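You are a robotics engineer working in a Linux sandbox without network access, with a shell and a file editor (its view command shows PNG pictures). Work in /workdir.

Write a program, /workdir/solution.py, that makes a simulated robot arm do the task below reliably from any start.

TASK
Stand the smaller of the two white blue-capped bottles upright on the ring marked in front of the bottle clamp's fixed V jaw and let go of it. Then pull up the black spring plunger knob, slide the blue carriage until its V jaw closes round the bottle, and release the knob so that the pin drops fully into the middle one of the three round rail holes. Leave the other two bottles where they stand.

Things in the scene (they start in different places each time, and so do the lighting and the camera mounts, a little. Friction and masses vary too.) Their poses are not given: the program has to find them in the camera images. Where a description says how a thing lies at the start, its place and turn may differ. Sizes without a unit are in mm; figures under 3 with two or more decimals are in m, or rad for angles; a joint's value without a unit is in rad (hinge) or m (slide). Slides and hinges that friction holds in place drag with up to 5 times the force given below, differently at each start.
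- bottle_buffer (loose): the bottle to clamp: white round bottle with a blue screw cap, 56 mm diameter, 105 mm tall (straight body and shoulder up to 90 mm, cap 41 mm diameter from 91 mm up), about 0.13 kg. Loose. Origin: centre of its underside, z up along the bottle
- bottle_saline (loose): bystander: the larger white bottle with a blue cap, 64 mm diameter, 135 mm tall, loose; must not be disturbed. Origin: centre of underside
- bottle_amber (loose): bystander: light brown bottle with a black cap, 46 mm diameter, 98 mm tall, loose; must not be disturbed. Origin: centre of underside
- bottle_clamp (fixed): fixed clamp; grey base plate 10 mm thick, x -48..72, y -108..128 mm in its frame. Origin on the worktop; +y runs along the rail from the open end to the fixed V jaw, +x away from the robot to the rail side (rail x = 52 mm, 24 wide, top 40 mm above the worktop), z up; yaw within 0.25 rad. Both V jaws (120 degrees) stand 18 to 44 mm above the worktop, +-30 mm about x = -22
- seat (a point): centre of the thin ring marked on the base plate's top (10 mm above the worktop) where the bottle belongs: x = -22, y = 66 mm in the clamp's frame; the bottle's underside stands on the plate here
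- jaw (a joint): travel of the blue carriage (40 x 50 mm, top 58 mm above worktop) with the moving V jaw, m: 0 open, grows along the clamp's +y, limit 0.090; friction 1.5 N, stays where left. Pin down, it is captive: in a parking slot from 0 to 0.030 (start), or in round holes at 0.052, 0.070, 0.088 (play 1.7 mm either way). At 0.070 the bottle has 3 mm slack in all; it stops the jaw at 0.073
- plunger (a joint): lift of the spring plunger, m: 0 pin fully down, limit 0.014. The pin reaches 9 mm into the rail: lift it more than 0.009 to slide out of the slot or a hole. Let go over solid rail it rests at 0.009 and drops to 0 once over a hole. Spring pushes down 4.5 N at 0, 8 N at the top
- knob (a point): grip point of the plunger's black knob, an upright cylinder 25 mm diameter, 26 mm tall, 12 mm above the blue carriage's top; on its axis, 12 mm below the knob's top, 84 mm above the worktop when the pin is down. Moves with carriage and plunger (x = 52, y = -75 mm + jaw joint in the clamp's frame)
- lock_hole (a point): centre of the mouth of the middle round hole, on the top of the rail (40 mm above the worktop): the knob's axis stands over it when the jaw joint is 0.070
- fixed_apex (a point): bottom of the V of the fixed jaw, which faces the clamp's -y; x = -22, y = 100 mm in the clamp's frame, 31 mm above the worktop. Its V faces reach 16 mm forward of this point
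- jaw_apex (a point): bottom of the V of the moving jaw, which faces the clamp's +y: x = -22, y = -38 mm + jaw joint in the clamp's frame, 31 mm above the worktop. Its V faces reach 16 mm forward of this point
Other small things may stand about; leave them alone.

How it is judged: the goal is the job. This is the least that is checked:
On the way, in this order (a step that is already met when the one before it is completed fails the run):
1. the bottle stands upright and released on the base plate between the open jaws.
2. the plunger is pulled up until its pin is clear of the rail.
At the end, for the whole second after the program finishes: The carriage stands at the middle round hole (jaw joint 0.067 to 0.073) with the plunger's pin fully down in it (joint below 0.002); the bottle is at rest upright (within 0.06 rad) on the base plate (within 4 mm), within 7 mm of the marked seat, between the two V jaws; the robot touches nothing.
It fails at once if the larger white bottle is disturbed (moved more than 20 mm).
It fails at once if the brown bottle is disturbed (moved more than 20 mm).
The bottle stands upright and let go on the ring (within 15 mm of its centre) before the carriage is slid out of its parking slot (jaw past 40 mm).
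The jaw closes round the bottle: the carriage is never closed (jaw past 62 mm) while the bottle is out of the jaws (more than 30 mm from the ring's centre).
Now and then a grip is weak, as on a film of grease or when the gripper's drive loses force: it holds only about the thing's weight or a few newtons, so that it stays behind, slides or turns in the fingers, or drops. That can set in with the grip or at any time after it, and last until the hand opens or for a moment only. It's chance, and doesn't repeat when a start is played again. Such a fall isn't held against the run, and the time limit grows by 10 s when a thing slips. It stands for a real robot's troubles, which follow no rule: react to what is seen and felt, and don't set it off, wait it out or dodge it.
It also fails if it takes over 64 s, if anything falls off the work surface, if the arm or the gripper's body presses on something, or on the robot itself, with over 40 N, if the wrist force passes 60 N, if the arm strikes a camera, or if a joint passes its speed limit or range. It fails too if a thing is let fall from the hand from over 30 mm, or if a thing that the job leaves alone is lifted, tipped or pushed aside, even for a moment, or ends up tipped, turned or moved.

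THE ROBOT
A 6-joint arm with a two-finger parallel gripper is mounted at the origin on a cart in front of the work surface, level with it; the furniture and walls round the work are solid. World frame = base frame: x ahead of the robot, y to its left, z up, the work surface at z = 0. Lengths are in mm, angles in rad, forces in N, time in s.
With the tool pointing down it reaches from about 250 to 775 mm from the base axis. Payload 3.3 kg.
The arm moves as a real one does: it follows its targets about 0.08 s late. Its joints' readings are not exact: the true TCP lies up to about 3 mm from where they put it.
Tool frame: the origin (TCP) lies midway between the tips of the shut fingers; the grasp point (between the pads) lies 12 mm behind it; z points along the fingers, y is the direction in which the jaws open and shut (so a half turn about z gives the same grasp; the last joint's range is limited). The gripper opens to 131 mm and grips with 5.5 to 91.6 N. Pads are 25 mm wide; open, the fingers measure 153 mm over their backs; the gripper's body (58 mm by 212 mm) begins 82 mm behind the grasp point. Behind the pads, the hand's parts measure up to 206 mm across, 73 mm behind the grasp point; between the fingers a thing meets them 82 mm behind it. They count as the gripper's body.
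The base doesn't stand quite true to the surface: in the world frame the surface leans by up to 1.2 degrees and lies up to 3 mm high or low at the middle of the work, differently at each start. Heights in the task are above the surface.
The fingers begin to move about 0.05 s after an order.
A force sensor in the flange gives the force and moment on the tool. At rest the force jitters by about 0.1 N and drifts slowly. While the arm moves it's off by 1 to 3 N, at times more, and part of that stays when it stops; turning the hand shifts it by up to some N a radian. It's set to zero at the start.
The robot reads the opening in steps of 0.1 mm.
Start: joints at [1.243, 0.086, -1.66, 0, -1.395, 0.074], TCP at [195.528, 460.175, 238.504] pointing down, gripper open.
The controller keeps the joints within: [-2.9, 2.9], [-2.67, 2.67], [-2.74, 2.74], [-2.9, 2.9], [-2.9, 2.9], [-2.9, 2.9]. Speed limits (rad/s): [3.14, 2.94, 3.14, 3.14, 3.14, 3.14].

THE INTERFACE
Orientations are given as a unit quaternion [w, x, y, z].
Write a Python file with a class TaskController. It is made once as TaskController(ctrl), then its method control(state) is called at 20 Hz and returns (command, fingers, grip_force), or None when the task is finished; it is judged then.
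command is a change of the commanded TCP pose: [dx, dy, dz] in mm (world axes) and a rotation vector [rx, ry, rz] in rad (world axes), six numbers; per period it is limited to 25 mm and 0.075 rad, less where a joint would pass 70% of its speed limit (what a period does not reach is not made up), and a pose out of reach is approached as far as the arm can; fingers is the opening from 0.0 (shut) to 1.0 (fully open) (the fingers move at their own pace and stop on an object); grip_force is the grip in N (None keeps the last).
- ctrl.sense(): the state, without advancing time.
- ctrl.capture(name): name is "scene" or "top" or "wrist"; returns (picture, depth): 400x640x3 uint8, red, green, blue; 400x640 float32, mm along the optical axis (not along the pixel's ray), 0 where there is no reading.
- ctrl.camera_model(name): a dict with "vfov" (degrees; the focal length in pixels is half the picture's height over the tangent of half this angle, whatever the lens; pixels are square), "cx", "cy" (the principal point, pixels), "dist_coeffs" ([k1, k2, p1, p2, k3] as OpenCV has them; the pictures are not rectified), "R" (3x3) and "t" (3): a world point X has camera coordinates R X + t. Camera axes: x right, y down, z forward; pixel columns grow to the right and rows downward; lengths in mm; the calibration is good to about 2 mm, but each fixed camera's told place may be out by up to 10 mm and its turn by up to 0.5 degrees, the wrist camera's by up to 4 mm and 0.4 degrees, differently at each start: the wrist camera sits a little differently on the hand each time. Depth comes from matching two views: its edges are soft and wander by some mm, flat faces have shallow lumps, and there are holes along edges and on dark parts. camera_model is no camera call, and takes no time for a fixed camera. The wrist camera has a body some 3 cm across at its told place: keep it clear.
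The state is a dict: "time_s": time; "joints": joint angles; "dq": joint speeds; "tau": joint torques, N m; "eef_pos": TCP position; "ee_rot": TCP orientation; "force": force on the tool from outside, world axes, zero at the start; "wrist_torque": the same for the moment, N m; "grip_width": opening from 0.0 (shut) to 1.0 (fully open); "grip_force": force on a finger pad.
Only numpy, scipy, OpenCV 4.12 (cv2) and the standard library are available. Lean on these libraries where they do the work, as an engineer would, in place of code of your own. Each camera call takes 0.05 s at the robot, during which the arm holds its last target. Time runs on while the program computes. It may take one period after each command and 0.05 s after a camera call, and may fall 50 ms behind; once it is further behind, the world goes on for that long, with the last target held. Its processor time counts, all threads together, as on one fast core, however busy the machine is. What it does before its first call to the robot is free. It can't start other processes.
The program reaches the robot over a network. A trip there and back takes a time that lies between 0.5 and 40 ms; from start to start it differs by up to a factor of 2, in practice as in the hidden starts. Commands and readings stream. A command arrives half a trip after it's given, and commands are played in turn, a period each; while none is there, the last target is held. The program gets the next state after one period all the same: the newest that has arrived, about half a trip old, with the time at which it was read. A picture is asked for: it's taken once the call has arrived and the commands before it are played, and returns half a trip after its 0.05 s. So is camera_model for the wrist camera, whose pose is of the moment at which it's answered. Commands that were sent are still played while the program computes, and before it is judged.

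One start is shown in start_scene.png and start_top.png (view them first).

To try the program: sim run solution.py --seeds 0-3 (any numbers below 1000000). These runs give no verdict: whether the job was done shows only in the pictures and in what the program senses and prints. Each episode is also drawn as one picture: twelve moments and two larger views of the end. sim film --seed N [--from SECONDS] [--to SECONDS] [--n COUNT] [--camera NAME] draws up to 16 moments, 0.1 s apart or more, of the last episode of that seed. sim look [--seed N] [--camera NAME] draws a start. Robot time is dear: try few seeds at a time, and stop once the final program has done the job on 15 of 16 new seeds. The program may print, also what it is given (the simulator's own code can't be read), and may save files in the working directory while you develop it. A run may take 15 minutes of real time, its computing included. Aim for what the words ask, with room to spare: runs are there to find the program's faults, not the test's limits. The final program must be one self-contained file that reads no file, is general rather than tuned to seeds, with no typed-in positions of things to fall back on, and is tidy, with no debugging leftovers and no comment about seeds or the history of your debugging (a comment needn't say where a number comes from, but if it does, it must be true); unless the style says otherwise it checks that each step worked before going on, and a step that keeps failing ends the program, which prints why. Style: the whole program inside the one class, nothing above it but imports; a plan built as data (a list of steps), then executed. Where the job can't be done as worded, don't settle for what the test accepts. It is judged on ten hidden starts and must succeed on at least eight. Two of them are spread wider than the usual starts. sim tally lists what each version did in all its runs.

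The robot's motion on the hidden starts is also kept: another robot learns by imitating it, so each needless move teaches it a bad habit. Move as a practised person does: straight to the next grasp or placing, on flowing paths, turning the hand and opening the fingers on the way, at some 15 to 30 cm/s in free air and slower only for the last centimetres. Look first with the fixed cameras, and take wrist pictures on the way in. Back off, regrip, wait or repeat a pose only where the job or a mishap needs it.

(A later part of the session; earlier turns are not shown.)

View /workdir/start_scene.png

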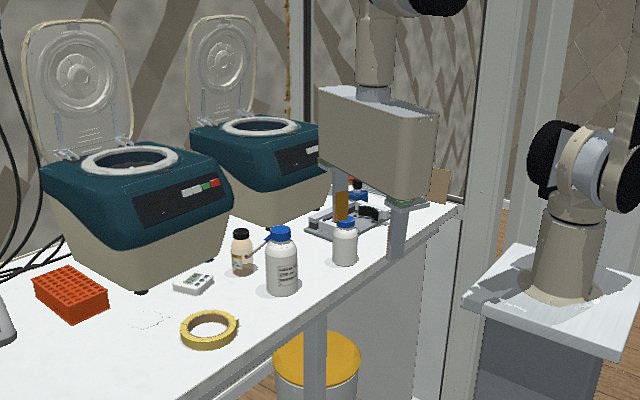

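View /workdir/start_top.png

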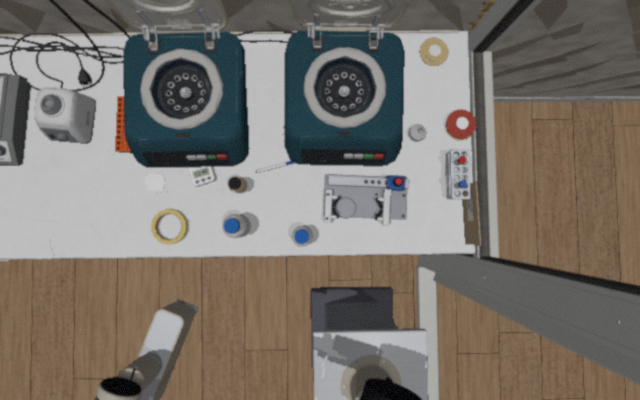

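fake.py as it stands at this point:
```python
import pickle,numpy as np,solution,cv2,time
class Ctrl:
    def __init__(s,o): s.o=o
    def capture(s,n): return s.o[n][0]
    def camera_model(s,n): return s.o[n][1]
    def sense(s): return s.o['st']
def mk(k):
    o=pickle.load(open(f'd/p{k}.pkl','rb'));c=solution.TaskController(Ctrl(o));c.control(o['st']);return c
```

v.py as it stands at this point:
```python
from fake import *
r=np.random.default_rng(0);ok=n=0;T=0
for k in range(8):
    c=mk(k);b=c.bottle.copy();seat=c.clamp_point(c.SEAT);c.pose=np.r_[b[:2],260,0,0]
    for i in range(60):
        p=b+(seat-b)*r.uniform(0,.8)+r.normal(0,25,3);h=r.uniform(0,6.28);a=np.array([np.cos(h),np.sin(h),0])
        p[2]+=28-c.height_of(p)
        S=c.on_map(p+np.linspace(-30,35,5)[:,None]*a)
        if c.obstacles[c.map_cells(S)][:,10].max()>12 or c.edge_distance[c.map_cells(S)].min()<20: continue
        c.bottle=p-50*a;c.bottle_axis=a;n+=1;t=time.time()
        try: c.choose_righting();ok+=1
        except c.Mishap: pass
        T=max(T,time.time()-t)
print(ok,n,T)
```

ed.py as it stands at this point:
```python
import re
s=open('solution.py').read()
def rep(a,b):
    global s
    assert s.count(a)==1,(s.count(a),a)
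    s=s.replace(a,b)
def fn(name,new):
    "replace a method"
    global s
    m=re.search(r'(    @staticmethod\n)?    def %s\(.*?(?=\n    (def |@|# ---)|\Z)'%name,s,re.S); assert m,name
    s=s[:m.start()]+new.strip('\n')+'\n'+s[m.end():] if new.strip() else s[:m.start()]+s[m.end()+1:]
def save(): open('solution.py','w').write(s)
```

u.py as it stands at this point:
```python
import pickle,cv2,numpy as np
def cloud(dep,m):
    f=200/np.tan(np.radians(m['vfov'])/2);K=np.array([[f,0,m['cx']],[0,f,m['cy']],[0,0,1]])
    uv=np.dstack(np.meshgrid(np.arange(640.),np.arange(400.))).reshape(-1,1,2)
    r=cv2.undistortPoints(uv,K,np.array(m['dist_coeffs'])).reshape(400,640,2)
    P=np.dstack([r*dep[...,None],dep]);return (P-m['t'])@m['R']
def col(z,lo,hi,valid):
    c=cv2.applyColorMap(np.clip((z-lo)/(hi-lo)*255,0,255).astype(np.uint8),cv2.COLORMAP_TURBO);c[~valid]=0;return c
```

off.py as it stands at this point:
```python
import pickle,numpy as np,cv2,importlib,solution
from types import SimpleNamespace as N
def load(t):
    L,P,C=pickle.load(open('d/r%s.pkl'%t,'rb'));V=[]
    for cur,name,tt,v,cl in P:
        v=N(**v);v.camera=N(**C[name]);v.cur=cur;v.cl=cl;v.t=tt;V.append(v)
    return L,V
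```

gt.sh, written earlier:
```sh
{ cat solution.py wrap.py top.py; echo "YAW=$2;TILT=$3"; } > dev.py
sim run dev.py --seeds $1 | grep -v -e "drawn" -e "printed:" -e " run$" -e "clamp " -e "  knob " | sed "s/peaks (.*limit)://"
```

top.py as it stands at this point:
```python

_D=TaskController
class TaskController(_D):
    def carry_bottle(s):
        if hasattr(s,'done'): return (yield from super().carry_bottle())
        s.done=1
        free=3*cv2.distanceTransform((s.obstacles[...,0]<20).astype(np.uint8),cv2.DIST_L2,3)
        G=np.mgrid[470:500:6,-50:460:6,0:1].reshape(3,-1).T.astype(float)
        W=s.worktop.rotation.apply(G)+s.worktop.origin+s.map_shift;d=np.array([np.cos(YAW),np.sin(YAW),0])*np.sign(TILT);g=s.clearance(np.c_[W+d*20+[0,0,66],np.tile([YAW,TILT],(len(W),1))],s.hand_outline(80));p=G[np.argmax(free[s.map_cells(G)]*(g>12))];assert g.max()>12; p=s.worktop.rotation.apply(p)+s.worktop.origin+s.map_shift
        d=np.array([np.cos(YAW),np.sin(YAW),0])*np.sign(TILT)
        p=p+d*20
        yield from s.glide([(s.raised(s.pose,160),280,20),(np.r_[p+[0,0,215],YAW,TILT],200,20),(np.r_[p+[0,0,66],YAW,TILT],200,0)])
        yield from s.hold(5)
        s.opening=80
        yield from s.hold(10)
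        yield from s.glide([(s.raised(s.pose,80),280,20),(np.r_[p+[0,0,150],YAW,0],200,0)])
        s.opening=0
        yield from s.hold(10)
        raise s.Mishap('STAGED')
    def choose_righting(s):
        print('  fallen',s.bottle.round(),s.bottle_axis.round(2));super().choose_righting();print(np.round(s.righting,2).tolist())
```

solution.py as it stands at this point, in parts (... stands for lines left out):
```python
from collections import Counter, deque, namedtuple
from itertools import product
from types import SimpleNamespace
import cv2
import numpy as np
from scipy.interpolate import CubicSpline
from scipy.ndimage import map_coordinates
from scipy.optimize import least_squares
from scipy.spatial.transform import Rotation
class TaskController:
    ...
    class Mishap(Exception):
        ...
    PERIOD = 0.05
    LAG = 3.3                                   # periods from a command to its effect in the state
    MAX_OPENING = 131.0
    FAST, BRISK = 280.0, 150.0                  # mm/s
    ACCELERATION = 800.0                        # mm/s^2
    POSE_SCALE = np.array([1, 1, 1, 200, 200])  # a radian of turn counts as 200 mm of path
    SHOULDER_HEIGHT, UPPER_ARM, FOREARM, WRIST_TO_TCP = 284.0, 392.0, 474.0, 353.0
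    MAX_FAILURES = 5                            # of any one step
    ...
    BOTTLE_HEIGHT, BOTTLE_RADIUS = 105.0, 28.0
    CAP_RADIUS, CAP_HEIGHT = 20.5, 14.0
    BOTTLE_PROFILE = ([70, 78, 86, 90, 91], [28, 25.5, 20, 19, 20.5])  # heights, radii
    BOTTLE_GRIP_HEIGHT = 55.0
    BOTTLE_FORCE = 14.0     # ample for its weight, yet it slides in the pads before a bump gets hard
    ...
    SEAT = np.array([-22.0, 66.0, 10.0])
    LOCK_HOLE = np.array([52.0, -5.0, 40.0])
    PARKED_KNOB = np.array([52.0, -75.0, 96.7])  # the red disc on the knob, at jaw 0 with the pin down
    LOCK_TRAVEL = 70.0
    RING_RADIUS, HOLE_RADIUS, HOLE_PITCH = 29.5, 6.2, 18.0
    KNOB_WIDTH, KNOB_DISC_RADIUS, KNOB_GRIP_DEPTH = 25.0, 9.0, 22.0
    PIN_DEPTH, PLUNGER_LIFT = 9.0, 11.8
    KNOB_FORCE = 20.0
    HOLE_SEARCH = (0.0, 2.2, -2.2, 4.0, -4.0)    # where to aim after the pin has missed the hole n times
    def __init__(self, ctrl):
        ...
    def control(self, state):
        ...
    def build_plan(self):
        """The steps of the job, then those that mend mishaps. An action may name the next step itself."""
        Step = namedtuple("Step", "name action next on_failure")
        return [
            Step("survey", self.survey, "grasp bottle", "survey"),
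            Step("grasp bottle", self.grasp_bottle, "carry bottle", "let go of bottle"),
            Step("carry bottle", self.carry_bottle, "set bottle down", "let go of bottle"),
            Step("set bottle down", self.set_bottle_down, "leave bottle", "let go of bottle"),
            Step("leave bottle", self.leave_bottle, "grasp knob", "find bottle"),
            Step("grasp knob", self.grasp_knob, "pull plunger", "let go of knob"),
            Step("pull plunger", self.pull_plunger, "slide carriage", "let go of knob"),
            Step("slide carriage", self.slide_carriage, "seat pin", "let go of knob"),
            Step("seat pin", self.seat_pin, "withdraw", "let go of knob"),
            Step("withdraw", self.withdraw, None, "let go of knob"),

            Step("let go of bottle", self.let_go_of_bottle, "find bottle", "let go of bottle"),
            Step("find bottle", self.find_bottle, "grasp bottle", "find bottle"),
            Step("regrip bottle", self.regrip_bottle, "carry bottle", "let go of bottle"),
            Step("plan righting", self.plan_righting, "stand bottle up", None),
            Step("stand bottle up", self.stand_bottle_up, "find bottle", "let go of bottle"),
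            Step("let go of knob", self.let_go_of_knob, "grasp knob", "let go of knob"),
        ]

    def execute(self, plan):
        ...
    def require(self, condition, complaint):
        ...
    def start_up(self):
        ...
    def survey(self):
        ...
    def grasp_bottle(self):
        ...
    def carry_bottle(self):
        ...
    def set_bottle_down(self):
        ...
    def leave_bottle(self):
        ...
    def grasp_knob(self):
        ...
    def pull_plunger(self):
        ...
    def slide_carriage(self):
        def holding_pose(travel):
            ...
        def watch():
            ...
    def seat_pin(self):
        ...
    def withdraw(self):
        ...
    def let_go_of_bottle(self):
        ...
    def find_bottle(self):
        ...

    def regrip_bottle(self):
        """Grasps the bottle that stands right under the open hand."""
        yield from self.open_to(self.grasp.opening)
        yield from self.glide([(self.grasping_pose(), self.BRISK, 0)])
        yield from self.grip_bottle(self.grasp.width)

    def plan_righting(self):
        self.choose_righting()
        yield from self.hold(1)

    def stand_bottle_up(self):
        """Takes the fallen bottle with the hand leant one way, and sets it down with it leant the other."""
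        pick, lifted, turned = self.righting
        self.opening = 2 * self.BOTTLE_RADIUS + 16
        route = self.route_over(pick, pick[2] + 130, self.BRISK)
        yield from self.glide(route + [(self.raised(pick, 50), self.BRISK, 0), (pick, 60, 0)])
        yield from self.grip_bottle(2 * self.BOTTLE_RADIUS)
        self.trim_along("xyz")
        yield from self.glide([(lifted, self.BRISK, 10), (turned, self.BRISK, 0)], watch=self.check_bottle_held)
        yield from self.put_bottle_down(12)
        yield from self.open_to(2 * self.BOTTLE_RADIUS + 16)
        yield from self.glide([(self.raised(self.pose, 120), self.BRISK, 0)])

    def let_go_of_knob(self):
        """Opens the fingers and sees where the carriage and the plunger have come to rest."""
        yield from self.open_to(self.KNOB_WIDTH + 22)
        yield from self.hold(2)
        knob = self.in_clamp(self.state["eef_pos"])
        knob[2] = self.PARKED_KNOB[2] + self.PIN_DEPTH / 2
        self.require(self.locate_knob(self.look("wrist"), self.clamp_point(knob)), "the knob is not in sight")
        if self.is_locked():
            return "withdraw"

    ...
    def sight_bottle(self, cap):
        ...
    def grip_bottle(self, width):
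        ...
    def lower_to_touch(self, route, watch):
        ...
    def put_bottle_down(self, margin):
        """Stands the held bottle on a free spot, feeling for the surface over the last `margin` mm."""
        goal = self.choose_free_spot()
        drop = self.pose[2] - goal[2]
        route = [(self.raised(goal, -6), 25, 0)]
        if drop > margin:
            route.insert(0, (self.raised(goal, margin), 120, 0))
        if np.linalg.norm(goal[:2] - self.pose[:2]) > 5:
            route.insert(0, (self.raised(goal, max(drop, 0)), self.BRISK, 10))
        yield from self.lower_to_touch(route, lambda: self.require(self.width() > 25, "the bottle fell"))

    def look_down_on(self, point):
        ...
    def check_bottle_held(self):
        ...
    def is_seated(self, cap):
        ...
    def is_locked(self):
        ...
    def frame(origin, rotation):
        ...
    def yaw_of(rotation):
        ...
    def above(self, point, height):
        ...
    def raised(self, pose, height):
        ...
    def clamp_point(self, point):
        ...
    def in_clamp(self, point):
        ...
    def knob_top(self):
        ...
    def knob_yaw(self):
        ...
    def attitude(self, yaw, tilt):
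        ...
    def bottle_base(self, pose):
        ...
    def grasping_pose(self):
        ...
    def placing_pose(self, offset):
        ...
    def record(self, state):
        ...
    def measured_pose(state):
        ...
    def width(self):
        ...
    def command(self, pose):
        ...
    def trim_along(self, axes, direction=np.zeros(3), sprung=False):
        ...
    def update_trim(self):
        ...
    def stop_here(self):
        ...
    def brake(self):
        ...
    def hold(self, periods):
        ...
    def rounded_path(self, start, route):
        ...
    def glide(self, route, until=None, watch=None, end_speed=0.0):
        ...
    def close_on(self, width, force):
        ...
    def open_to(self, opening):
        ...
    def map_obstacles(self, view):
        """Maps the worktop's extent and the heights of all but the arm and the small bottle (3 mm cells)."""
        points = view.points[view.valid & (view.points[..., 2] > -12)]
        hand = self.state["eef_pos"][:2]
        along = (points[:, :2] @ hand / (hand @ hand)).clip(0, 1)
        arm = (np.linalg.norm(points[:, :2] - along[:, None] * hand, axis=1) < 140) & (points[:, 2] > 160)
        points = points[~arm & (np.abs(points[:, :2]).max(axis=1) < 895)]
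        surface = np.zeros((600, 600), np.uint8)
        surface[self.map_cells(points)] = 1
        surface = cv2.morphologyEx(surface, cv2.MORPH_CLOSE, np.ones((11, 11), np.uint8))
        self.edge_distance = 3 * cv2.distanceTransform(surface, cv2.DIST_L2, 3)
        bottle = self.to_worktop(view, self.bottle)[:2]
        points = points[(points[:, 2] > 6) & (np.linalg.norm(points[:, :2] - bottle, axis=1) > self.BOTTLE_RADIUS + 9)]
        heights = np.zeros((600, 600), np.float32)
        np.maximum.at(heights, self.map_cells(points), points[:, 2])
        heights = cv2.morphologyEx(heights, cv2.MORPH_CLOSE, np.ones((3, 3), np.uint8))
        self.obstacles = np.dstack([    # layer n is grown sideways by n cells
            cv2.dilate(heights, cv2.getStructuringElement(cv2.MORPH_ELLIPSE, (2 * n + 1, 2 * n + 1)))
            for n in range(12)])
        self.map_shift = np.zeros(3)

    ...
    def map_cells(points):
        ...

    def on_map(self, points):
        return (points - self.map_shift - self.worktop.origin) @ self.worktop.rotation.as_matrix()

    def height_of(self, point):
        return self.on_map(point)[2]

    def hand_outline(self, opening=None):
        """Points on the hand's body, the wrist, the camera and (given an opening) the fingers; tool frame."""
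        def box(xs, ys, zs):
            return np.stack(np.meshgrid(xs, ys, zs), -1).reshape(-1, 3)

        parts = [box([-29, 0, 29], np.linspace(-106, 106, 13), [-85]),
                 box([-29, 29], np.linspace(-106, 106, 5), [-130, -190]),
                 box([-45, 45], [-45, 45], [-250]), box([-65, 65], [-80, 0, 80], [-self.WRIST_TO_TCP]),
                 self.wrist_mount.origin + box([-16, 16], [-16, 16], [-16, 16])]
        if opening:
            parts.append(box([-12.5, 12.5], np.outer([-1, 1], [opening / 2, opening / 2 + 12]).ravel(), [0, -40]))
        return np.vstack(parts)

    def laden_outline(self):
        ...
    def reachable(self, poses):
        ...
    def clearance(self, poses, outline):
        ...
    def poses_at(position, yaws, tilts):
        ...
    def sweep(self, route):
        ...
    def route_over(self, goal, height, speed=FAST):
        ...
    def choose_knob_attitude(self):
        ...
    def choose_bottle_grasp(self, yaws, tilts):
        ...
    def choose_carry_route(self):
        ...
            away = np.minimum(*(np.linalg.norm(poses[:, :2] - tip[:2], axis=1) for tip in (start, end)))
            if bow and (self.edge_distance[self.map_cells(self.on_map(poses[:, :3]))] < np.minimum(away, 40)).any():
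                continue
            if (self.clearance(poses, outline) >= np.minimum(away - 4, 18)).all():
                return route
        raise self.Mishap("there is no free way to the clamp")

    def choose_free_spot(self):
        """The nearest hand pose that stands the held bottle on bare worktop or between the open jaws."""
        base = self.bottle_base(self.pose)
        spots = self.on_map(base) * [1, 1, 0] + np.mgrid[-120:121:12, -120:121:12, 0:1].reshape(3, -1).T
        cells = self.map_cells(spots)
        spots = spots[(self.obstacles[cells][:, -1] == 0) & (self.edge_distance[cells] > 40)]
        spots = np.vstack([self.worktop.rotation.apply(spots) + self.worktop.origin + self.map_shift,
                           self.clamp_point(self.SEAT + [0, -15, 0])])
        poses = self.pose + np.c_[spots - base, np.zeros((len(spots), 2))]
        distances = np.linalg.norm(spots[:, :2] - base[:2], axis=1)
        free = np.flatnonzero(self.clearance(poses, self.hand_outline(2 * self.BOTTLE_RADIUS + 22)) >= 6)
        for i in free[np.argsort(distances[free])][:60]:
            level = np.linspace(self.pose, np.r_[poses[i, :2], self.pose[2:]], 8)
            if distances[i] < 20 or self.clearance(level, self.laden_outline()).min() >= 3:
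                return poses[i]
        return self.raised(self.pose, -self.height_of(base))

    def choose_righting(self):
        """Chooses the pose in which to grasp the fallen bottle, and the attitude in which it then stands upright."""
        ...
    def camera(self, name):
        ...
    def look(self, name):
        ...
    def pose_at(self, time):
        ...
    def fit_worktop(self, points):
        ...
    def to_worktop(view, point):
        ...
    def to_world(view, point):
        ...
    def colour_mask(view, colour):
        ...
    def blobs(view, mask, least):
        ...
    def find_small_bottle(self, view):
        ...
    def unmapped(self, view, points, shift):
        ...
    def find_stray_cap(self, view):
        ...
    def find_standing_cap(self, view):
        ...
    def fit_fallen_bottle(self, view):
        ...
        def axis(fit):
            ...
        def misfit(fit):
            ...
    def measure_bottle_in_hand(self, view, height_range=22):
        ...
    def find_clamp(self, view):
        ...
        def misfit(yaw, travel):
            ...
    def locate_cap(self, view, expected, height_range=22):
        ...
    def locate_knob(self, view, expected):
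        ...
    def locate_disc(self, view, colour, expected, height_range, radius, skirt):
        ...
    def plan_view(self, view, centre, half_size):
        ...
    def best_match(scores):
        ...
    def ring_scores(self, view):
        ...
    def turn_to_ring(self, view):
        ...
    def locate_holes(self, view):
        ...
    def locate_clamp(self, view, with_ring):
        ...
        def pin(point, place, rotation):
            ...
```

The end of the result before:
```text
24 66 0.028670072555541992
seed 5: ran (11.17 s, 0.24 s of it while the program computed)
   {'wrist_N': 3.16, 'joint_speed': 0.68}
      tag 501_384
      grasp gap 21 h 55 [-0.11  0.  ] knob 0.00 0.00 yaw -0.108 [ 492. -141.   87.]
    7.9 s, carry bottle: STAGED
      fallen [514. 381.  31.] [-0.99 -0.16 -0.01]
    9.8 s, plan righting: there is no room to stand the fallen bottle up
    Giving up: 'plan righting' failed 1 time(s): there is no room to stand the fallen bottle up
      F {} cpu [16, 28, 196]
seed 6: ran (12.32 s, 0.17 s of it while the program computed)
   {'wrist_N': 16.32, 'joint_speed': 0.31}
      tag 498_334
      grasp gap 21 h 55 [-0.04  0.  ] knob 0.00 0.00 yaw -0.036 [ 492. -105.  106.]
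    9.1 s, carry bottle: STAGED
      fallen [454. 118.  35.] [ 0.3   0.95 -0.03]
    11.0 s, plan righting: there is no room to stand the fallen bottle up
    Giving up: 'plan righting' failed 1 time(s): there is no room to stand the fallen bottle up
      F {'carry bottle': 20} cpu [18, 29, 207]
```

```bash
cd /workdir; cat > v.py <<'E'
from fake import *
from itertools import product
r=np.random.default_rng(0);R=[]
for k in range(8):
    c=mk(k);b=c.bottle.copy();seat=c.clamp_point(c.SEAT);c.pose=np.r_[b[:2],260,0,0];out=c.hand_outline(72)
    G=np.mgrid[300:760:24,-300:640:24,0:1].reshape(3,-1).T.astype(float);ce=c.map_cells(G);G=G[(c.obstacles[ce][:,-1]==0)&(c.edge_distance[ce]>40)]
    W=c.worktop.rotation.apply(G)+c.worktop.origin
    cnt={}
    for t in (.6,.8,1.0,1.2,1.35,-.6,-.8,-1.0,-1.2,-1.35):
        cnt[t]=int(sum((c.clearance(np.c_[W+[0,0,50],np.tile([y,t],(len(W),1))],out)>=8).sum() for y in np.arange(-2.4,3.4,.3)))
    print(len(W),cnt)
    for i in range(80):
        p=b+(seat-b)*r.uniform(0,.8)+r.normal(0,25,3);h=r.uniform(0,6.28);a=np.array([np.cos(h),np.sin(h),0])
        p[2]+=28-c.height_of(p)
        S=c.on_map(p+np.linspace(-30,35,5)[:,None]*a)
        if c.obstacles[c.map_cells(S)][:,10].max()>12 or c.edge_distance[c.map_cells(S)].min()<20: continue
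        best=-9
        for side,share,al in product((1,-1),(.65,.5,.35,.25,.15,0,-.2,-.4),(-20,-5,10)):
            yaw=h+(side<0)*np.pi;tilt=-side*share*1.57
            if c.clearance(np.r_[p+al*a+c.attitude(yaw,tilt).apply([0,0,5]),yaw,tilt][None],out)[0]>=3: best=max(best,share)
        R.append(best)
print(np.unique(R,return_counts=True))
E
python3 v.py
```

```text
0 {0.6: 0, 0.8: 0, 1.0: 0, 1.2: 0, 1.35: 0, -0.6: 0, -0.8: 0, -1.0: 0, -1.2: 0, -1.35: 0}
0 {0.6: 0, 0.8: 0, 1.0: 0, 1.2: 0, 1.35: 0, -0.6: 0, -0.8: 0, -1.0: 0, -1.2: 0, -1.35: 0}
0 {0.6: 0, 0.8: 0, 1.0: 0, 1.2: 0, 1.35: 0, -0.6: 0, -0.8: 0, -1.0: 0, -1.2: 0, -1.35: 0}
0 {0.6: 0, 0.8: 0, 1.0: 0, 1.2: 0, 1.35: 0, -0.6: 0, -0.8: 0, -1.0: 0, -1.2: 0, -1.35: 0}
0 {0.6: 0, 0.8: 0, 1.0: 0, 1.2: 0, 1.35: 0, -0.6: 0, -0.8: 0, -1.0: 0, -1.2: 0, -1.35: 0}
0 {0.6: 0, 0.8: 0, 1.0: 0, 1.2: 0, 1.35: 0, -0.6: 0, -0.8: 0, -1.0: 0, -1.2: 0, -1.35: 0}
0 {0.6: 0, 0.8: 0, 1.0: 0, 1.2: 0, 1.35: 0, -0.6: 0, -0.8: 0, -1.0: 0, -1.2: 0, -1.35: 0}
0 {0.6: 0, 0.8: 0, 1.0: 0, 1.2: 0, 1.35: 0, -0.6: 0, -0.8: 0, -1.0: 0, -1.2: 0, -1.35: 0}
(array([-9.  , -0.4 , -0.2 ,  0.  ,  0.15,  0.25,  0.35,  0.5 ,  0.65]), array([14,  1,  3, 13, 16, 11,  7,  8,  7]))
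```

```bash
cd /workdir; cat > e6.py <<'E'
from ed import *
rep("""        points = view.points[view.valid & (view.points[..., 2] > -12)]
""","""        heights = np.where(view.valid, view.points[..., 2], -100)
        points = view.points.copy()
        points[(heights < 15) & (cv2.medianBlur(heights, 5) < 6), 2] = 0    # mere noise on the bare worktop
        points = points[heights > -12]
""")
save()
E
python3 e6.py; python3 v.py; cat > v2.py <<'E'
from fake import *
from u import col
I=[]
for k in (0,2,3,5):
    c=mk(k);o=c.obstacles;im=col(o[...,0],0,250,c.edge_distance>0);im[(o[...,-1]==0)&(c.edge_distance>40)]=255
    I.append(cv2.resize(im[560:400:-1,520:180:-1],None,fx=2,fy=2,interpolation=0))
cv2.imwrite('d/T.png',np.vstack([np.hstack(I[:2]),np.hstack(I[2:])]))
E
python3 v2.py
```

View /workdir/d/T.png

```text
58 {0.6: 341, 0.8: 299, 1.0: 222, 1.2: 117, 1.35: 87, -0.6: 388, -0.8: 299, -1.0: 210, -1.2: 145, -1.35: 0}
64 {0.6: 278, 0.8: 232, 1.0: 165, 1.2: 74, 1.35: 59, -0.6: 315, -0.8: 227, -1.0: 151, -1.2: 100, -1.35: 0}
88 {0.6: 385, 0.8: 309, 1.0: 206, 1.2: 59, 1.35: 29, -0.6: 394, -0.8: 289, -1.0: 159, -1.2: 90, -1.35: 0}
78 {0.6: 345, 0.8: 262, 1.0: 190, 1.2: 68, 1.35: 51, -0.6: 388, -0.8: 256, -1.0: 161, -1.2: 80, -1.35: 0}
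94 {0.6: 185, 0.8: 156, 1.0: 111, 1.2: 37, 1.35: 32, -0.6: 188, -0.8: 122, -1.0: 97, -1.2: 49, -1.35: 0}
95 {0.6: 253, 0.8: 192, 1.0: 130, 1.2: 50, 1.35: 40, -0.6: 244, -0.8: 157, -1.0: 122, -1.2: 58, -1.35: 0}
104 {0.6: 332, 0.8: 261, 1.0: 153, 1.2: 49, 1.35: 35, -0.6: 313, -0.8: 224, -1.0: 155, -1.2: 101, -1.35: 0}
66 {0.6: 305, 0.8: 260, 1.0: 165, 1.2: 70, 1.35: 50, -0.6: 353, -0.8: 236, -1.0: 165, -1.2: 93, -1.35: 0}
(array([-9.  , -0.4 , -0.2 ,  0.  ,  0.15,  0.25,  0.35,  0.5 ,  0.65]), array([23,  2,  5, 20, 21, 20, 18, 10, 11]))
```

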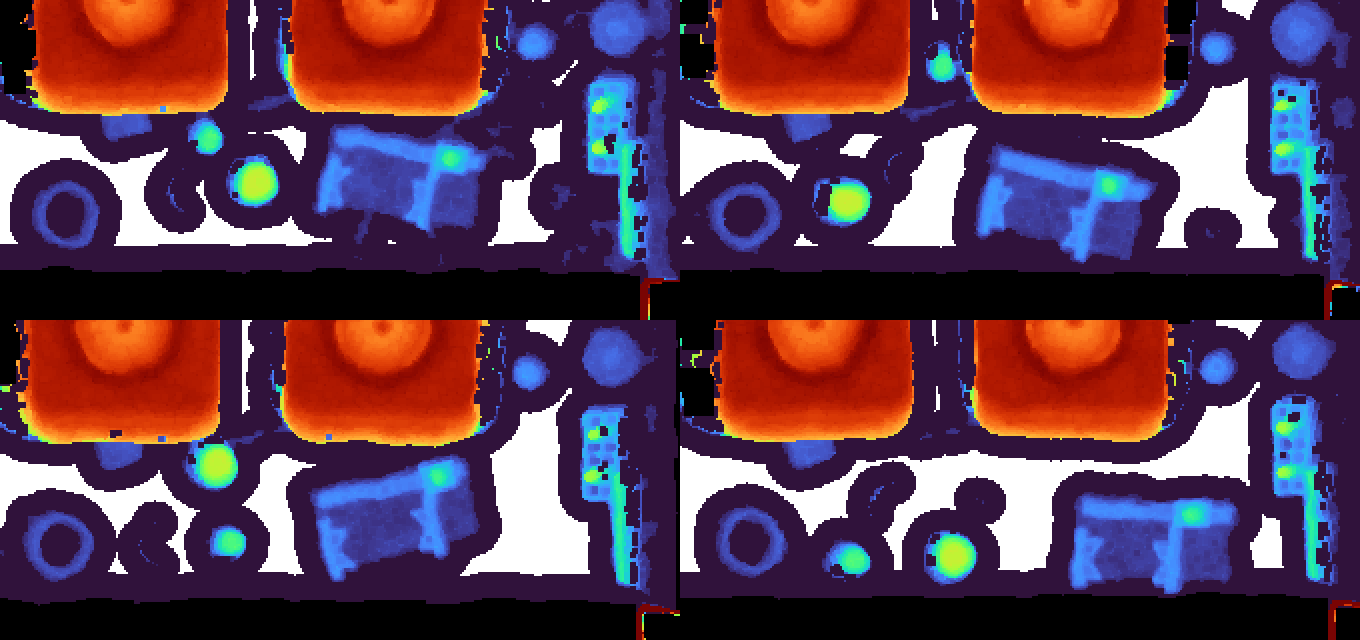

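```bash
cd /workdir; cat > e7.py <<'E'
from ed import *
rep("""        self.obstacles = np.dstack([""","""        row, column = self.map_cells(bottle)
        fringe = np.s_[row - 18:row + 19, column - 18:column + 19]   # specks left by the bottle's soft edge
        heights[fringe] = cv2.morphologyEx(heights, cv2.MORPH_OPEN, np.ones((3, 3), np.uint8))[fringe]
        self.obstacles = np.dstack([""")
rep("    def hand_outline(self",'''    def bare_spots(self, stride):
        """Points of the worktop, `stride` map cells apart, on which the bottle has room to stand."""
        bare = (self.obstacles[..., -1] == 0) & (self.edge_distance > 40)
        spots = 3.0 * (stride * np.argwhere(bare[::stride, ::stride]) - 300)
        return self.worktop.rotation.apply(np.c_[spots, np.zeros(len(spots))]) + self.worktop.origin + self.map_shift

    def hand_outline(self''')
fn('choose_free_spot','''
    def choose_free_spot(self):
        """The nearest hand pose that stands the held bottle on bare worktop or between the open jaws."""
        base = self.bottle_base(self.pose)
        spots = np.vstack([self.bare_spots(4), self.clamp_point(self.SEAT + [0, -15, 0])])
        distances = np.linalg.norm(spots[:, :2] - base[:2], axis=1)
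        for i in np.argsort(distances)[:80]:
            pose = self.pose + np.r_[spots[i] - base, 0, 0]
            level = np.linspace(self.pose, np.r_[pose[:2], self.pose[2:]], 8)
            if (self.clearance(pose[None], self.hand_outline(2 * self.BOTTLE_RADIUS + 22))[0] >= 6
                    and (distances[i] < 20 or self.clearance(level, self.laden_outline()).min() >= 3)):
                return pose
        return self.raised(self.pose, -self.height_of(base))
''')
fn('choose_righting','''
    def righting_grasps(self):
        """Free grasps on the fallen bottle, best first, each with the tilt at which the bottle is then upright."""
        axis = self.lean.inv().apply(self.bottle_axis)
        heading, swing = np.arctan2(axis[1], axis[0]), np.arccos(axis[2])
        options = []
        # side: whether the cap lies on the camera's side; share: the part of the swing taken up before grasping
        for side, share, height in product((1, -1), (0.65, 0.5, 0.35, 0.25, 0.15), (45, 60, 32)):
            yaw = (heading + (side < 0) * np.pi - 0.5 + np.pi) % (2 * np.pi) - np.pi + 0.5  # within the wrist's range
            tilt = -side * share * swing
            pick = np.r_[self.bottle + height * self.bottle_axis + self.attitude(yaw, tilt).apply([0, 0, 5]), yaw, tilt]
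            gap = self.clearance(np.array([pick, self.raised(pick, 130)]), self.hand_outline(self.opening)).min()
            if gap >= 3:
                options.append((min(gap, 9) - 8 * abs(share - 0.5) - abs(yaw - self.pose[3]), pick, tilt + side * swing))
        return [option[1:] for option in sorted(options, key=lambda option: -option[0])]
''')
fn('plan_righting','''
    def plan_righting(self):
        """Finds a grasp on the fallen bottle, and a free way from it to a spot where the hand can stand it up."""
        self.opening = 2 * self.BOTTLE_RADIUS + 16
        hand = self.hand_outline(self.opening + 6)
        laden = np.vstack([hand, 75 * np.eye(3), -75 * np.eye(3)])
        spots = self.bare_spots(8)
        for pick, upright in self.righting_grasps()[:12]:
            yield from self.hold(1)
            base = self.attitude(pick[3], upright).apply(self.attitude(*pick[3:]).inv().apply(self.bottle - pick[:3]))
            near = spots[np.argsort(np.linalg.norm(spots - pick[:3], axis=1))[:60]]
            places = np.vstack([self.poses_at(spot - [0, 0, base[2]], np.arange(-2.1, 3.1, 0.3), upright)
                                for spot in near])
            places = places[self.clearance(places, hand) >= 12]
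            places = places[np.argsort(np.linalg.norm((places - pick) * self.POSE_SCALE, axis=1))]
            for place, lift in product(places[:20], (120, 170, 220)):
                lifted, turned = self.raised(pick, lift), self.raised(place, pick[2] + lift - place[2])
                if self.clearance(np.linspace(lifted, turned, 20), laden).min() >= 12:
                    self.righting = (pick, lifted, turned)
                    return
        raise self.Mishap("there is no room to stand the fallen bottle up")
''')
rep("""        self.opening = 2 * self.BOTTLE_RADIUS + 16
        route = self.route_over(pick""","""        route = self.route_over(pick""")
rep("""        yield from self.put_bottle_down(12)
        yield from self.open_to(2 * self.BOTTLE_RADIUS + 16)""","""        yield from self.put_bottle_down(12)
        yield from self.open_to(2 * self.BOTTLE_RADIUS + 22)""")
save()
E
python3 e7.py; python3 - <<'E'
s=open('/workdir/top.py').read()
s=s[:s.index("    def choose_righting")]+'''    def plan_righting(s):
        print('  fallen',s.bottle.round(),s.bottle_axis.round(2));yield from super().plan_righting();print(np.round(s.righting,2).tolist())
'''
open('/workdir/top.py','w').write(s)
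E
sh gt.sh 5 0.0 0.65; sh gt.sh 6 1.3 -0.65;  cp pics/$(ls -t pics | grep _5.png | head -1) d/F.png;  cp pics/$(ls -t pics | grep _6.png | head -1) d/G.png
```

```text
seed 5: ran (11.17 s, 0.25 s of it while the program computed)
   {'wrist_N': 3.15, 'joint_speed': 0.68}
      tag 501_384
      grasp gap 21 h 55 [-0.11  0.  ] knob 0.00 0.00 yaw -0.108 [ 492. -141.   87.]
    7.9 s, carry bottle: STAGED
      fallen [514. 381.  31.] [-0.99 -0.17 -0.01]
    9.8 s, plan righting: there is no room to stand the fallen bottle up
    Giving up: 'plan righting' failed 1 time(s): there is no room to stand the fallen bottle up
      F {} cpu [16, 38, 220]
seed 6: ran (12.66 s, 0.2 s of it while the program computed)
   {'wrist_N': 16.23, 'joint_speed': 0.31}
      tag 498_335
      grasp gap 18 h 55 [-0.04  0.  ] knob 0.00 0.00 yaw -0.044 [ 492. -106.  103.]
    9.2 s, carry bottle: STAGED
      fallen [452. 112.  35.] [ 0.29  0.96 -0.03]
    11.3 s, plan righting: there is no room to stand the fallen bottle up
    Giving up: 'plan righting' failed 1 time(s): there is no room to stand the fallen bottle up
      F {'carry bottle': 19} cpu [25, 45, 218]
```

```bash
cd /workdir; cat > v.py <<'E'
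from off import *
from fake import Ctrl
from itertools import product
from u import col
np.set_printoptions(suppress=True,precision=2,linewidth=200)
I=[]
for tag,b,a in (('501_384',[514,381,31],[-.99,-.17,-.01]),('498_335',[452,112,35],[.29,.96,-.03])):
    L,V=load(tag);o=pickle.load(open('d/p0.pkl','rb'));c=solution.TaskController(Ctrl(o));c.record(o['st']);c.start_up()
    c.look=lambda n:V[0];list(c.survey());c.sight_bottle(c.locate_cap(V[1],c.above(c.bottle,105)))
    c.bottle=np.array(b,float);c.bottle_axis=np.array(a);c.pose=L[-1][3];c.opening=72
    out=c.hand_outline(72);h=np.arctan2(a[1],a[0])
    for side,share in product((1,-1),(.5,.35,.25,.15,0,-.2)):
        yaw=h+(side<0)*np.pi;t=-side*share*1.57;p=np.r_[c.bottle+45*c.bottle_axis+c.attitude(yaw,t).apply([0,0,5]),yaw,t][None]
        rr=c.reachable;c.reachable=lambda p:1;g=np.array([c.clearance(p,q[None])[0] for q in out]);del c.reachable
        print(side,share,c.reachable(p),g.min(),out[g.argmin()])
    I.append(V[-1].picture[...,::-1])
cv2.imwrite('d/T.png',np.hstack(I))
E
python3 v.py
```

View /workdir/d/T.png

```text
1 0.5 [ True] 0.0 [ -29. -106.  -85.]
1 0.35 [False] 0.0 [   0. -106.  -85.]
1 0.25 [ True] 0.0 [   0. -106.  -85.]
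1 0.15 [ True] 0.0 [  29. -106.  -85.]
1 0 [False] 0.0 [12.5 36.   0. ]
1 -0.2 [False] 0.0 [12.5 48.   0. ]
-1 0.5 [ True] 0.0 [  0. 106. -85.]
-1 0.35 [False] 0.0 [  0. -53. -85.]
-1 0.25 [ True] 0.0 [-29. 106. -85.]
-1 0.15 [ True] 0.0 [-29. 106. -85.]
-1 0 [ True] 0.0 [-12.5 -36.    0. ]
-1 -0.2 [ True] 0.0 [  88.1    37.65 -200.55]
1 0.5 [ True] 0.0 [ 29.   -88.33 -85.  ]
1 0.35 [ True] 0.0 [ 29.   -88.33 -85.  ]
1 0.25 [ True] 0.0 [ 29.   -70.67 -85.  ]
1 0.15 [ True] 7.510643 [ 29.   -70.67 -85.  ]
1 0 [ True] 15.0 [-12.5 -36.    0. ]
1 -0.2 [ True] 17.448433 [-12.5 -36.    0. ]
-1 0.5 [ True] 0.0 [-29.    35.33 -85.  ]
-1 0.35 [ True] 0.0 [-29.  53. -85.]
-1 0.25 [ True] 0.0 [-29.  53. -85.]
-1 0.15 [ True] 7.510643 [-29.    70.67 -85.  ]
-1 0 [ True] 15.0 [12.5 36.   0. ]
-1 -0.2 [ True] 17.448433 [ 12.5 -36.    0. ]
```

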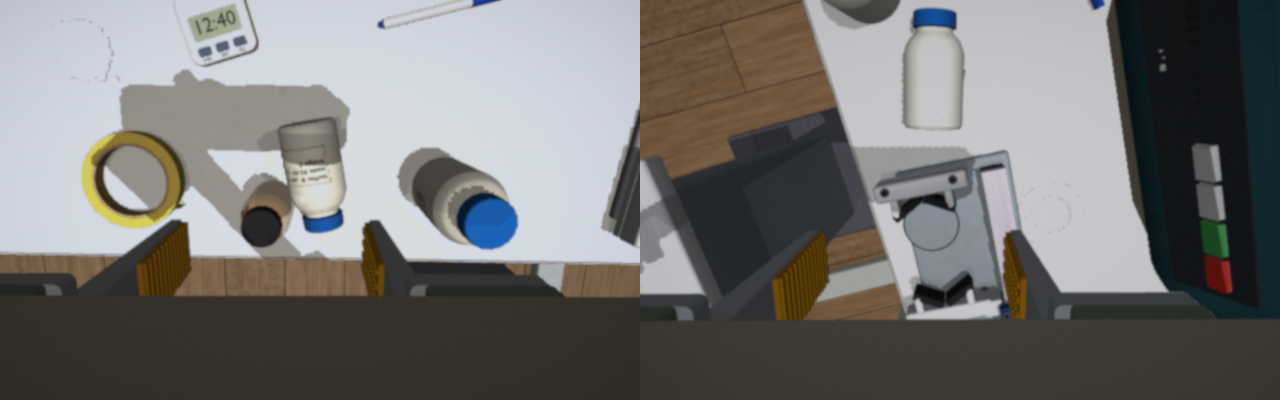

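```bash
cd /workdir; cat >> v.py <<'E'
hand=c.hand_outline(78);laden=np.vstack([hand, 75 * np.eye(3), -75 * np.eye(3)]);spots=c.bare_spots(8);print(len(spots))
for pick,up in c.righting_grasps():
    base = c.attitude(pick[3], up).apply(c.attitude(*pick[3:]).inv().apply(c.bottle - pick[:3]))
    P=np.vstack([c.poses_at(s-[0,0,base[2]],np.arange(-2.1,3.1,.3),up) for s in spots]);g=c.clearance(P,hand);print(pick,up,base,(g>=12).sum(),(g>=8).sum());P=P[g>=8]
    for p in P[::6]:
        l,t=c.raised(pick,220),c.raised(p,pick[2]+220-p[2]);S=np.linspace(l,t,20);print(' ',p,c.reachable(S).astype(int),c.clearance(S,laden).min())
E
python3 v.py | tail -n +25
```

```text
190
[460.86 141.59  29.19   1.28  -0.24] 1.3572490048745576 [ -1.88  -4.66 -31.02] 115 130
  [417.84 636.33  39.46  -0.3    1.36] [1 1 1 1 1 1 1 1 1 1 1 1 1 1 1 1 1 1 1 1] 20.161316
  [417.84 708.33  39.49   0.     1.36] [1 1 1 1 1 1 1 1 1 1 1 1 1 1 1 1 1 1 1 1] 18.0
  [417.84 756.33  39.5    0.3    1.36] [1 1 1 1 1 1 1 1 1 1 1 1 1 1 1 1 1 1 1 1] 18.0
  [417.84 828.33  39.52   0.3    1.36] [1 1 1 1 1 1 1 1 1 1 1 1 1 1 1 1 1 1 1 1] 25.487228
  [441.84 660.33  39.11  -0.3    1.36] [1 1 1 1 1 1 1 1 1 1 1 1 1 1 1 1 1 1 1 1] 6.0
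  [441.84 708.33  39.13   0.     1.36] [1 1 1 1 1 1 1 1 1 1 1 1 1 1 1 1 1 1 1 1] 12.0
  [441.84 780.33  39.15   0.     1.36] [1 1 1 1 1 1 1 1 1 1 1 1 1 1 1 1 1 1 1 1] 21.0
  [441.84 876.33  39.18   0.3    1.36] [1 1 1 1 1 1 1 1 1 1 1 1 1 1 1 1 1 1 1 1] 25.541489
  [465.84 708.33  38.77   0.     1.36] [1 1 1 1 1 1 1 1 1 1 1 1 1 1 1 1 1 1 1 1] 28.385284
  [465.84 780.33  38.79   0.3    1.36] [1 1 1 1 1 1 1 1 1 1 1 1 1 1 1 1 1 1 1 1] 27.511444
  [489.84 660.33  38.39  -0.3    1.36] [1 1 1 1 1 1 1 1 1 1 1 1 1 1 1 1 1 1 1 1] 30.0
  [489.84 756.33  38.42   0.     1.36] [1 1 1 1 1 1 1 1 1 1 1 1 1 1 1 1 1 1 1 1] 30.0
  [489.84 828.33  38.45   0.3    1.36] [1 1 1 1 1 1 1 1 1 1 1 1 1 1 1 1 1 1 1 1] 28.227524
  [513.83 732.33  38.06   0.     1.36] [1 1 1 1 1 1 1 1 1 1 1 1 1 1 1 1 1 1 1 1] 30.0
  [513.83 804.33  38.08   0.3    1.36] [1 1 1 1 1 1 1 1 1 1 1 1 1 0 1 1 1 1 1 1] 0.0
  [537.83 756.33  37.71   0.     1.36] [1 1 1 1 1 1 1 1 1 1 1 1 1 1 1 1 1 1 1 1] 30.0
  [537.83 828.33  37.73   0.3    1.36] [1 1 1 1 1 1 1 1 1 1 1 1 1 1 1 1 1 1 1 1] 30.0
  [561.83 780.33  37.36   0.     1.36] [1 1 1 1 1 1 1 1 1 1 1 1 1 1 1 1 1 1 1 1] 30.0
  [585.83 708.33  36.97   0.     1.36] [1 1 1 1 1 1 1 1 1 1 1 1 1 1 1 1 1 1 1 1] 6.0
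  [585.83 828.33  37.01   0.3    1.36] [1 1 1 1 1 1 1 1 1 1 1 1 1 0 0 1 1 1 1 1] 0.0
  [609.82 780.33  36.64   0.3    1.36] [1 1 1 1 1 1 1 1 1 1 1 1 1 0 0 0 1 1 1 1] 0.0
  [633.82 780.33  36.28   0.3    1.36] [1 1 1 1 1 1 1 1 1 1 1 1 1 0 0 0 1 1 1 1] 0.0
[464.63 154.07  28.8    1.28  -0.24] 1.3572490048745576 [ -2.07  -4.66 -44.06] 134 161
  [417.84 636.33  52.5   -0.3    1.36] [1 1 1 1 1 1 1 1 1 1 1 1 1 1 1 1 1 1 1 1] 19.775543
  [417.84 708.33  52.53  -0.3    1.36] [1 1 1 1 1 1 1 1 1 1 1 1 1 1 1 1 1 1 1 1] 19.755157
  [417.84 756.33  52.54   0.     1.36] [1 1 1 1 1 1 1 1 1 1 1 1 1 1 1 1 1 1 1 1] 12.0
  [417.84 804.33  52.56   1.8    1.36] [1 1 1 1 1 1 1 1 1 1 1 1 1 1 1 1 1 1 1 1] 25.14238
  [417.85 876.33  52.58   1.8    1.36] [1 1 1 1 1 1 1 1 1 1 1 1 1 1 1 1 1 1 1 1] 26.676346
  [441.84 708.33  52.17  -0.3    1.36] [1 1 1 1 1 1 1 1 1 1 1 1 1 1 1 1 1 1 1 1] 21.0
  [441.84 756.33  52.18   0.3    1.36] [1 1 1 1 1 1 1 1 1 1 1 1 1 1 1 1 1 1 1 1] 20.062653
  [441.84 852.33  52.21   0.3    1.36] [1 1 1 1 1 1 1 1 1 1 1 1 1 1 1 1 1 1 1 1] 27.0
  [465.84 684.33  51.8   -0.3    1.36] [1 1 1 1 1 1 1 1 1 1 1 1 1 1 1 1 1 1 1 1] 30.0
  [465.84 732.33  51.82   0.3    1.36] [1 1 1 1 1 1 1 1 1 1 1 1 1 0 1 1 1 1 1 1] 0.0
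  [465.84 804.33  51.84   0.3    1.36] [1 1 1 1 1 1 1 1 1 1 1 1 1 1 1 1 1 1 1 1] 27.19925
  [489.84 660.33  51.44   0.     1.36] [1 1 1 1 1 1 1 1 1 1 1 1 1 1 1 1 1 1 1 1] 30.0
  [489.84 732.33  51.46   0.     1.36] [1 1 1 1 1 1 1 1 1 1 1 1 1 1 1 1 1 1 1 1] 30.0
  [489.84 804.33  51.48   0.     1.36] [1 1 1 1 1 1 1 1 1 1 1 1 1 1 1 1 1 1 1 1] 30.0
  [513.83 420.33  51.    -0.9    1.36] [1 1 1 1 1 1 1 1 1 1 1 1 1 1 1 1 1 1 1 1] 30.0
  [513.83 684.33  51.08   0.     1.36] [1 1 1 1 1 1 1 1 1 1 1 1 1 1 1 1 1 1 1 1] 30.0
  [513.83 780.33  51.11   0.     1.36] [1 1 1 1 1 1 1 1 1 1 1 1 1 1 1 1 1 1 1 1] 30.0
  [513.83 876.33  51.14   0.3    1.36] [1 1 1 1 1 1 1 1 1 1 1 1 1 1 1 1 1 1 1 1] 30.0
  [537.83 636.33  50.71   0.     1.36] [1 1 1 1 1 1 1 1 1 1 1 1 1 1 1 1 1 1 1 1] 21.0
  [537.83 756.33  50.75   0.3    1.36] [1 1 1 1 1 1 1 1 1 1 1 1 1 0 0 1 1 1 1 1] 0.0
  [537.83 852.33  50.78   0.3    1.36] [1 1 1 1 1 1 1 1 1 1 1 1 1 1 1 1 1 1 1 1] 30.0
  [561.83 708.33  50.37   0.     1.36] [1 1 1 1 1 1 1 1 1 1 1 1 1 1 1 1 1 1 1 1] 18.0
  [561.83 804.33  50.4    0.3    1.36] [1 1 1 1 1 1 1 1 1 1 1 1 1 0 0 1 1 1 1 1] 0.0
  [585.83 756.33  50.03   0.     1.36] [1 1 1 1 1 1 1 1 1 1 1 1 1 1 1 1 1 1 1 1] 15.0
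  [585.83 876.33  50.07   0.3    1.36] [1 1 1 1 1 1 1 1 1 1 1 1 1 1 1 1 1 1 1 1] 30.0
  [609.82 828.33  49.69   0.3    1.36] [1 1 1 1 1 1 1 1 1 1 1 1 1 0 0 1 1 1 1 1] 0.0
  [633.82 828.33  49.34   0.3    1.36] [1 1 1 1 1 1 1 1 1 1 1 1 1 0 0 1 1 1 1 1] 0.0
[460.65 140.86  29.44   1.28  -0.4 ] 1.1975726513599039 [ -1.8   -4.44 -30.26] 164 202
  [417.84 636.33  38.7   -0.6    1.2 ] [1 1 1 1 1 1 1 1 1 1 1 1 1 1 1 1 1 1 1 1] 24.604294
  [417.84 684.33  38.72   0.     1.2 ] [1 1 1 1 1 1 1 1 1 1 1 1 1 1 1 1 1 1 1 1] 24.0
  [417.84 708.33  38.72   1.8    1.2 ] [1 1 1 1 1 1 1 1 1 1 1 1 1 1 1 1 1 1 1 1] 24.599503
  [417.84 756.33  38.74   0.3    1.2 ] [1 1 1 1 1 1 1 1 1 1 1 1 1 1 1 1 1 1 1 1] 21.0
  [417.84 828.33  38.76   0.     1.2 ] [1 1 1 1 1 1 1 1 1 1 1 1 1 1 1 1 1 1 1 1] 25.29741
  [417.85 876.33  38.78   0.3    1.2 ] [1 1 1 1 1 1 1 1 1 1 1 1 1 1 1 1 1 1 1 1] 24.0
  [441.84 684.33  38.36   0.3    1.2 ] [1 1 1 1 1 1 1 1 1 1 1 1 1 1 1 1 1 1 1 1] 25.921036
  [441.84 756.33  38.38   0.     1.2 ] [1 1 1 1 1 1 1 1 1 1 1 1 1 1 1 1 1 1 1 1] 25.91623
  [441.84 828.33  38.4    0.     1.2 ] [1 1 1 1 1 1 1 1 1 1 1 1 1 1 1 1 1 1 1 1] 26.59845
  [465.84 660.33  37.99  -0.3    1.2 ] [1 1 1 1 1 1 1 1 1 1 1 1 1 1 1 1 1 1 1 1] 27.0
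  [465.84 708.33  38.01  -0.3    1.2 ] [1 1 1 1 1 1 1 1 1 1 1 1 1 1 1 1 1 1 1 1] 27.0
  [465.84 756.33  38.02   0.3    1.2 ] [1 1 1 1 1 1 1 1 1 1 1 1 1 1 1 1 1 1 1 1] 27.529343
  [465.84 852.33  38.05   0.3    1.2 ] [1 1 1 1 1 1 1 1 1 1 1 1 1 1 1 1 1 1 1 1] 26.653915
  [489.84 684.33  37.64  -0.3    1.2 ] [1 1 1 1 1 1 1 1 1 1 1 1 1 1 1 1 1 1 1 1] 27.0
  [489.84 732.33  37.65   0.     1.2 ] [1 1 1 1 1 1 1 1 1 1 1 1 1 1 1 1 1 1 1 1] 27.606491
  [489.84 804.33  37.68   0.     1.2 ] [1 1 1 1 1 1 1 1 1 1 1 1 1 1 1 1 1 1 1 1] 28.621475
  [513.83 324.33  37.17  -0.9    1.2 ] [1 1 1 1 1 1 1 1 1 1 1 1 1 1 1 1 1 1 1 1] 30.0
  [513.83 660.33  37.27   0.     1.2 ] [1 1 1 1 1 1 1 1 1 1 1 1 1 1 1 1 1 1 1 1] 30.0
  [513.83 732.33  37.3    0.     1.2 ] [1 1 1 1 1 1 1 1 1 1 1 1 1 1 1 1 1 1 1 1] 30.0
  [513.83 804.33  37.32   0.     1.2 ] [1 1 1 1 1 1 1 1 1 1 1 1 1 1 1 1 1 1 1 1] 29.339966
  [513.83 852.33  37.33   1.5    1.2 ] [1 1 1 1 1 1 1 1 1 1 1 1 1 1 1 1 1 1 1 1] 29.545975
  [537.83 564.33  36.88  -0.6    1.2 ] [1 1 1 1 1 1 1 1 1 1 1 1 1 1 1 1 1 1 1 1] 15.0
  [537.83 684.33  36.92  -0.3    1.2 ] [1 1 1 1 1 1 1 1 1 1 1 1 1 1 1 1 1 1 1 1] 27.0
  [537.83 756.33  36.94   0.3    1.2 ] [1 1 1 1 1 1 1 1 1 1 1 1 1 1 1 1 1 1 1 1] 30.0
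  [537.83 852.33  36.97   0.3    1.2 ] [1 1 1 1 1 1 1 1 1 1 1 1 1 1 1 1 1 1 1 1] 30.0
  [561.83 612.33  36.54  -0.3    1.2 ] [1 1 1 1 1 1 1 1 1 1 1 1 1 1 1 1 1 1 1 1] 0.0
  [561.83 708.33  36.57   0.3    1.2 ] [1 1 1 1 1 1 1 1 1 1 1 1 1 1 1 1 1 1 1 1] 27.0
  [561.83 780.33  36.59   0.3    1.2 ] [1 1 1 1 1 1 1 1 1 1 1 1 1 1 1 1 1 1 1 1] 30.0
  [585.83 708.33  36.21   0.     1.2 ] [1 1 1 1 1 1 1 1 1 1 1 1 1 1 1 1 1 1 1 1] 9.0
  [585.83 780.33  36.23   0.     1.2 ] [1 1 1 1 1 1 1 1 1 1 1 1 1 1 1 1 1 1 1 1] 24.0
  [585.83 876.33  36.26   0.6    1.2 ] [1 1 1 1 1 1 1 1 1 1 1 1 1 1 1 0 0 0 0 1] 0.0
  [609.82 780.33  35.88   0.3    1.2 ] [1 1 1 1 1 1 1 1 1 1 1 1 1 1 1 1 1 1 1 1] 15.0
  [633.82 756.33  35.51   0.     1.2 ] [1 1 1 1 1 1 1 1 1 1 1 1 1 1 1 1 1 1 1 1] 0.0
  [ 873.79 -203.67   31.62    0.6     1.2 ] [1 1 1 1 1 1 1 1 1 1 1 1 1 1 1 1 1 1 1 1] 0.0
[460.86 141.59  29.19  -1.86   0.24] -1.3572490048745576 [ -1.88  -4.66 -31.02] 0 0
[464.63 154.07  28.8   -1.86   0.24] -1.3572490048745576 [ -2.07  -4.66 -44.06] 0 0
[460.65 140.86  29.44  -1.86   0.4 ] -1.1975726513599039 [ -1.8   -4.44 -30.26] 0 187
  [  9.89 108.33  44.63   0.6   -1.2 ] [1 1 1 1 1 1 1 1 1 1 1 1 1 1 1 1 1 1 1 1] 30.0
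  [  9.89 108.33  44.63   2.4   -1.2 ] [1 1 1 1 1 1 1 1 1 1 1 1 1 1 1 1 1 1 1 1] 30.0
  [ 33.89 108.33  44.27   1.5   -1.2 ] [1 1 1 1 1 1 1 1 1 1 1 1 1 1 1 1 1 1 1 1] 30.0
  [57.88 84.33 43.91  0.9  -1.2 ] [1 1 1 1 1 1 1 1 1 1 1 1 1 1 1 1 1 1 1 1] 30.0
  [ 57.88 108.33  43.92   0.3   -1.2 ] [1 1 1 1 1 1 1 1 1 1 1 1 1 1 1 1 1 1 1 1] 30.0
  [ 57.88 108.33  43.92   2.4   -1.2 ] [1 1 1 1 1 1 1 1 1 1 1 1 1 1 1 1 1 1 1 1] 30.0
  [  81.88 -107.67   43.49    0.     -1.2 ] [1 1 1 1 1 1 1 1 1 1 1 1 1 1 1 1 1 1 1 1] 30.0
  [81.88 60.33 43.54  1.2  -1.2 ] [1 1 1 1 1 1 1 1 1 1 1 1 1 1 1 1 1 1 1 1] 30.0
  [81.88 84.33 43.55  0.6  -1.2 ] [1 1 1 1 1 1 1 1 1 1 1 1 1 1 1 1 1 1 1 1] 30.0
  [ 81.88 108.33  43.56  -0.6   -1.2 ] [1 1 1 1 1 1 1 1 1 1 1 1 1 1 1 1 1 1 1 1] 30.0
  [ 81.88 108.33  43.56   1.5   -1.2 ] [1 1 1 1 1 1 1 1 1 1 1 1 1 1 1 1 1 1 1 1] 30.0
  [ 105.88 -107.67   43.13   -1.8    -1.2 ] [1 1 1 1 1 1 1 1 1 1 1 1 1 1 1 1 1 1 1 1] 6.0
  [ 105.88 -107.67   43.13    0.3    -1.2 ] [1 1 1 1 1 1 1 1 1 1 1 1 1 1 1 1 1 1 1 1] 30.0
  [105.88 -83.67  43.14   0.3   -1.2 ] [1 1 1 1 1 1 1 1 1 1 1 1 1 1 1 1 1 1 1 1] 30.0
  [105.88 -35.67  43.15  -0.6   -1.2 ] [1 1 1 1 1 1 1 1 1 1 1 1 1 1 1 1 1 1 1 1] 6.0
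  [105.88 -11.67  43.16  -0.3   -1.2 ] [1 1 1 1 1 1 1 1 1 1 1 1 1 1 1 1 1 1 1 1] 30.0
  [105.88  12.33  43.17   0.3   -1.2 ] [1 1 1 1 1 1 1 1 1 1 1 1 1 1 1 1 1 1 1 1] 30.0
  [105.88  36.33  43.18   0.9   -1.2 ] [1 1 1 1 1 1 1 1 1 1 1 1 1 1 1 1 1 1 1 1] 30.0
  [105.88  60.33  43.18   1.2   -1.2 ] [1 1 1 1 1 1 1 1 1 1 1 1 1 1 1 1 1 1 1 1] 30.0
  [105.88  84.33  43.19   0.6   -1.2 ] [1 1 1 1 1 1 1 1 1 1 1 1 1 1 1 1 1 1 1 1] 30.0
  [105.88  84.33  43.19   2.4   -1.2 ] [1 1 1 1 1 1 1 1 1 1 1 1 1 1 1 1 1 1 1 1] 30.0
  [417.84 684.33  38.72   2.7   -1.2 ] [1 1 1 1 1 1 1 1 1 1 1 0 0 0 0 0 0 0 0 1] 0.0
  [417.84 828.33  38.76  -1.5   -1.2 ] [1 1 1 1 1 1 1 1 1 1 1 1 1 1 1 1 1 1 1 1] 26.541794
  [441.84 732.33  38.37   3.    -1.2 ] [1 1 1 1 1 1 1 1 1 1 1 0 0 0 0 0 0 0 0 1] 0.0
  [465.84 660.33  37.99   2.7   -1.2 ] [1 1 1 1 1 1 1 1 1 1 1 0 0 0 0 0 0 0 0 1] 0.0
  [465.84 876.33  38.06  -1.5   -1.2 ] [1 1 1 1 1 1 1 1 1 1 1 1 1 1 1 1 1 1 1 1] 27.0
  [489.84 756.33  37.66   3.    -1.2 ] [1 1 1 1 1 1 1 1 1 1 0 0 0 0 0 0 0 0 0 1] 0.0
  [513.83 708.33  37.29   3.    -1.2 ] [1 1 1 1 1 1 1 1 1 1 0 0 0 0 0 0 0 0 1 1] 0.0
  [537.83 636.33  36.91   3.    -1.2 ] [1 1 1 1 1 1 1 1 1 1 0 0 0 0 0 0 0 1 1 1] 0.0
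  [537.83 756.33  36.94   3.    -1.2 ] [1 1 1 1 1 1 1 1 1 1 0 0 0 0 0 0 0 0 0 1] 0.0
  [561.83 660.33  36.56   3.    -1.2 ] [1 1 1 1 1 1 1 1 1 1 0 0 0 0 0 0 0 0 1 1] 0.0
  [609.82 732.33  35.86   3.    -1.2 ] [1 1 1 1 1 1 1 1 1 0 0 0 0 0 0 0 0 0 0 1] 0.0
```

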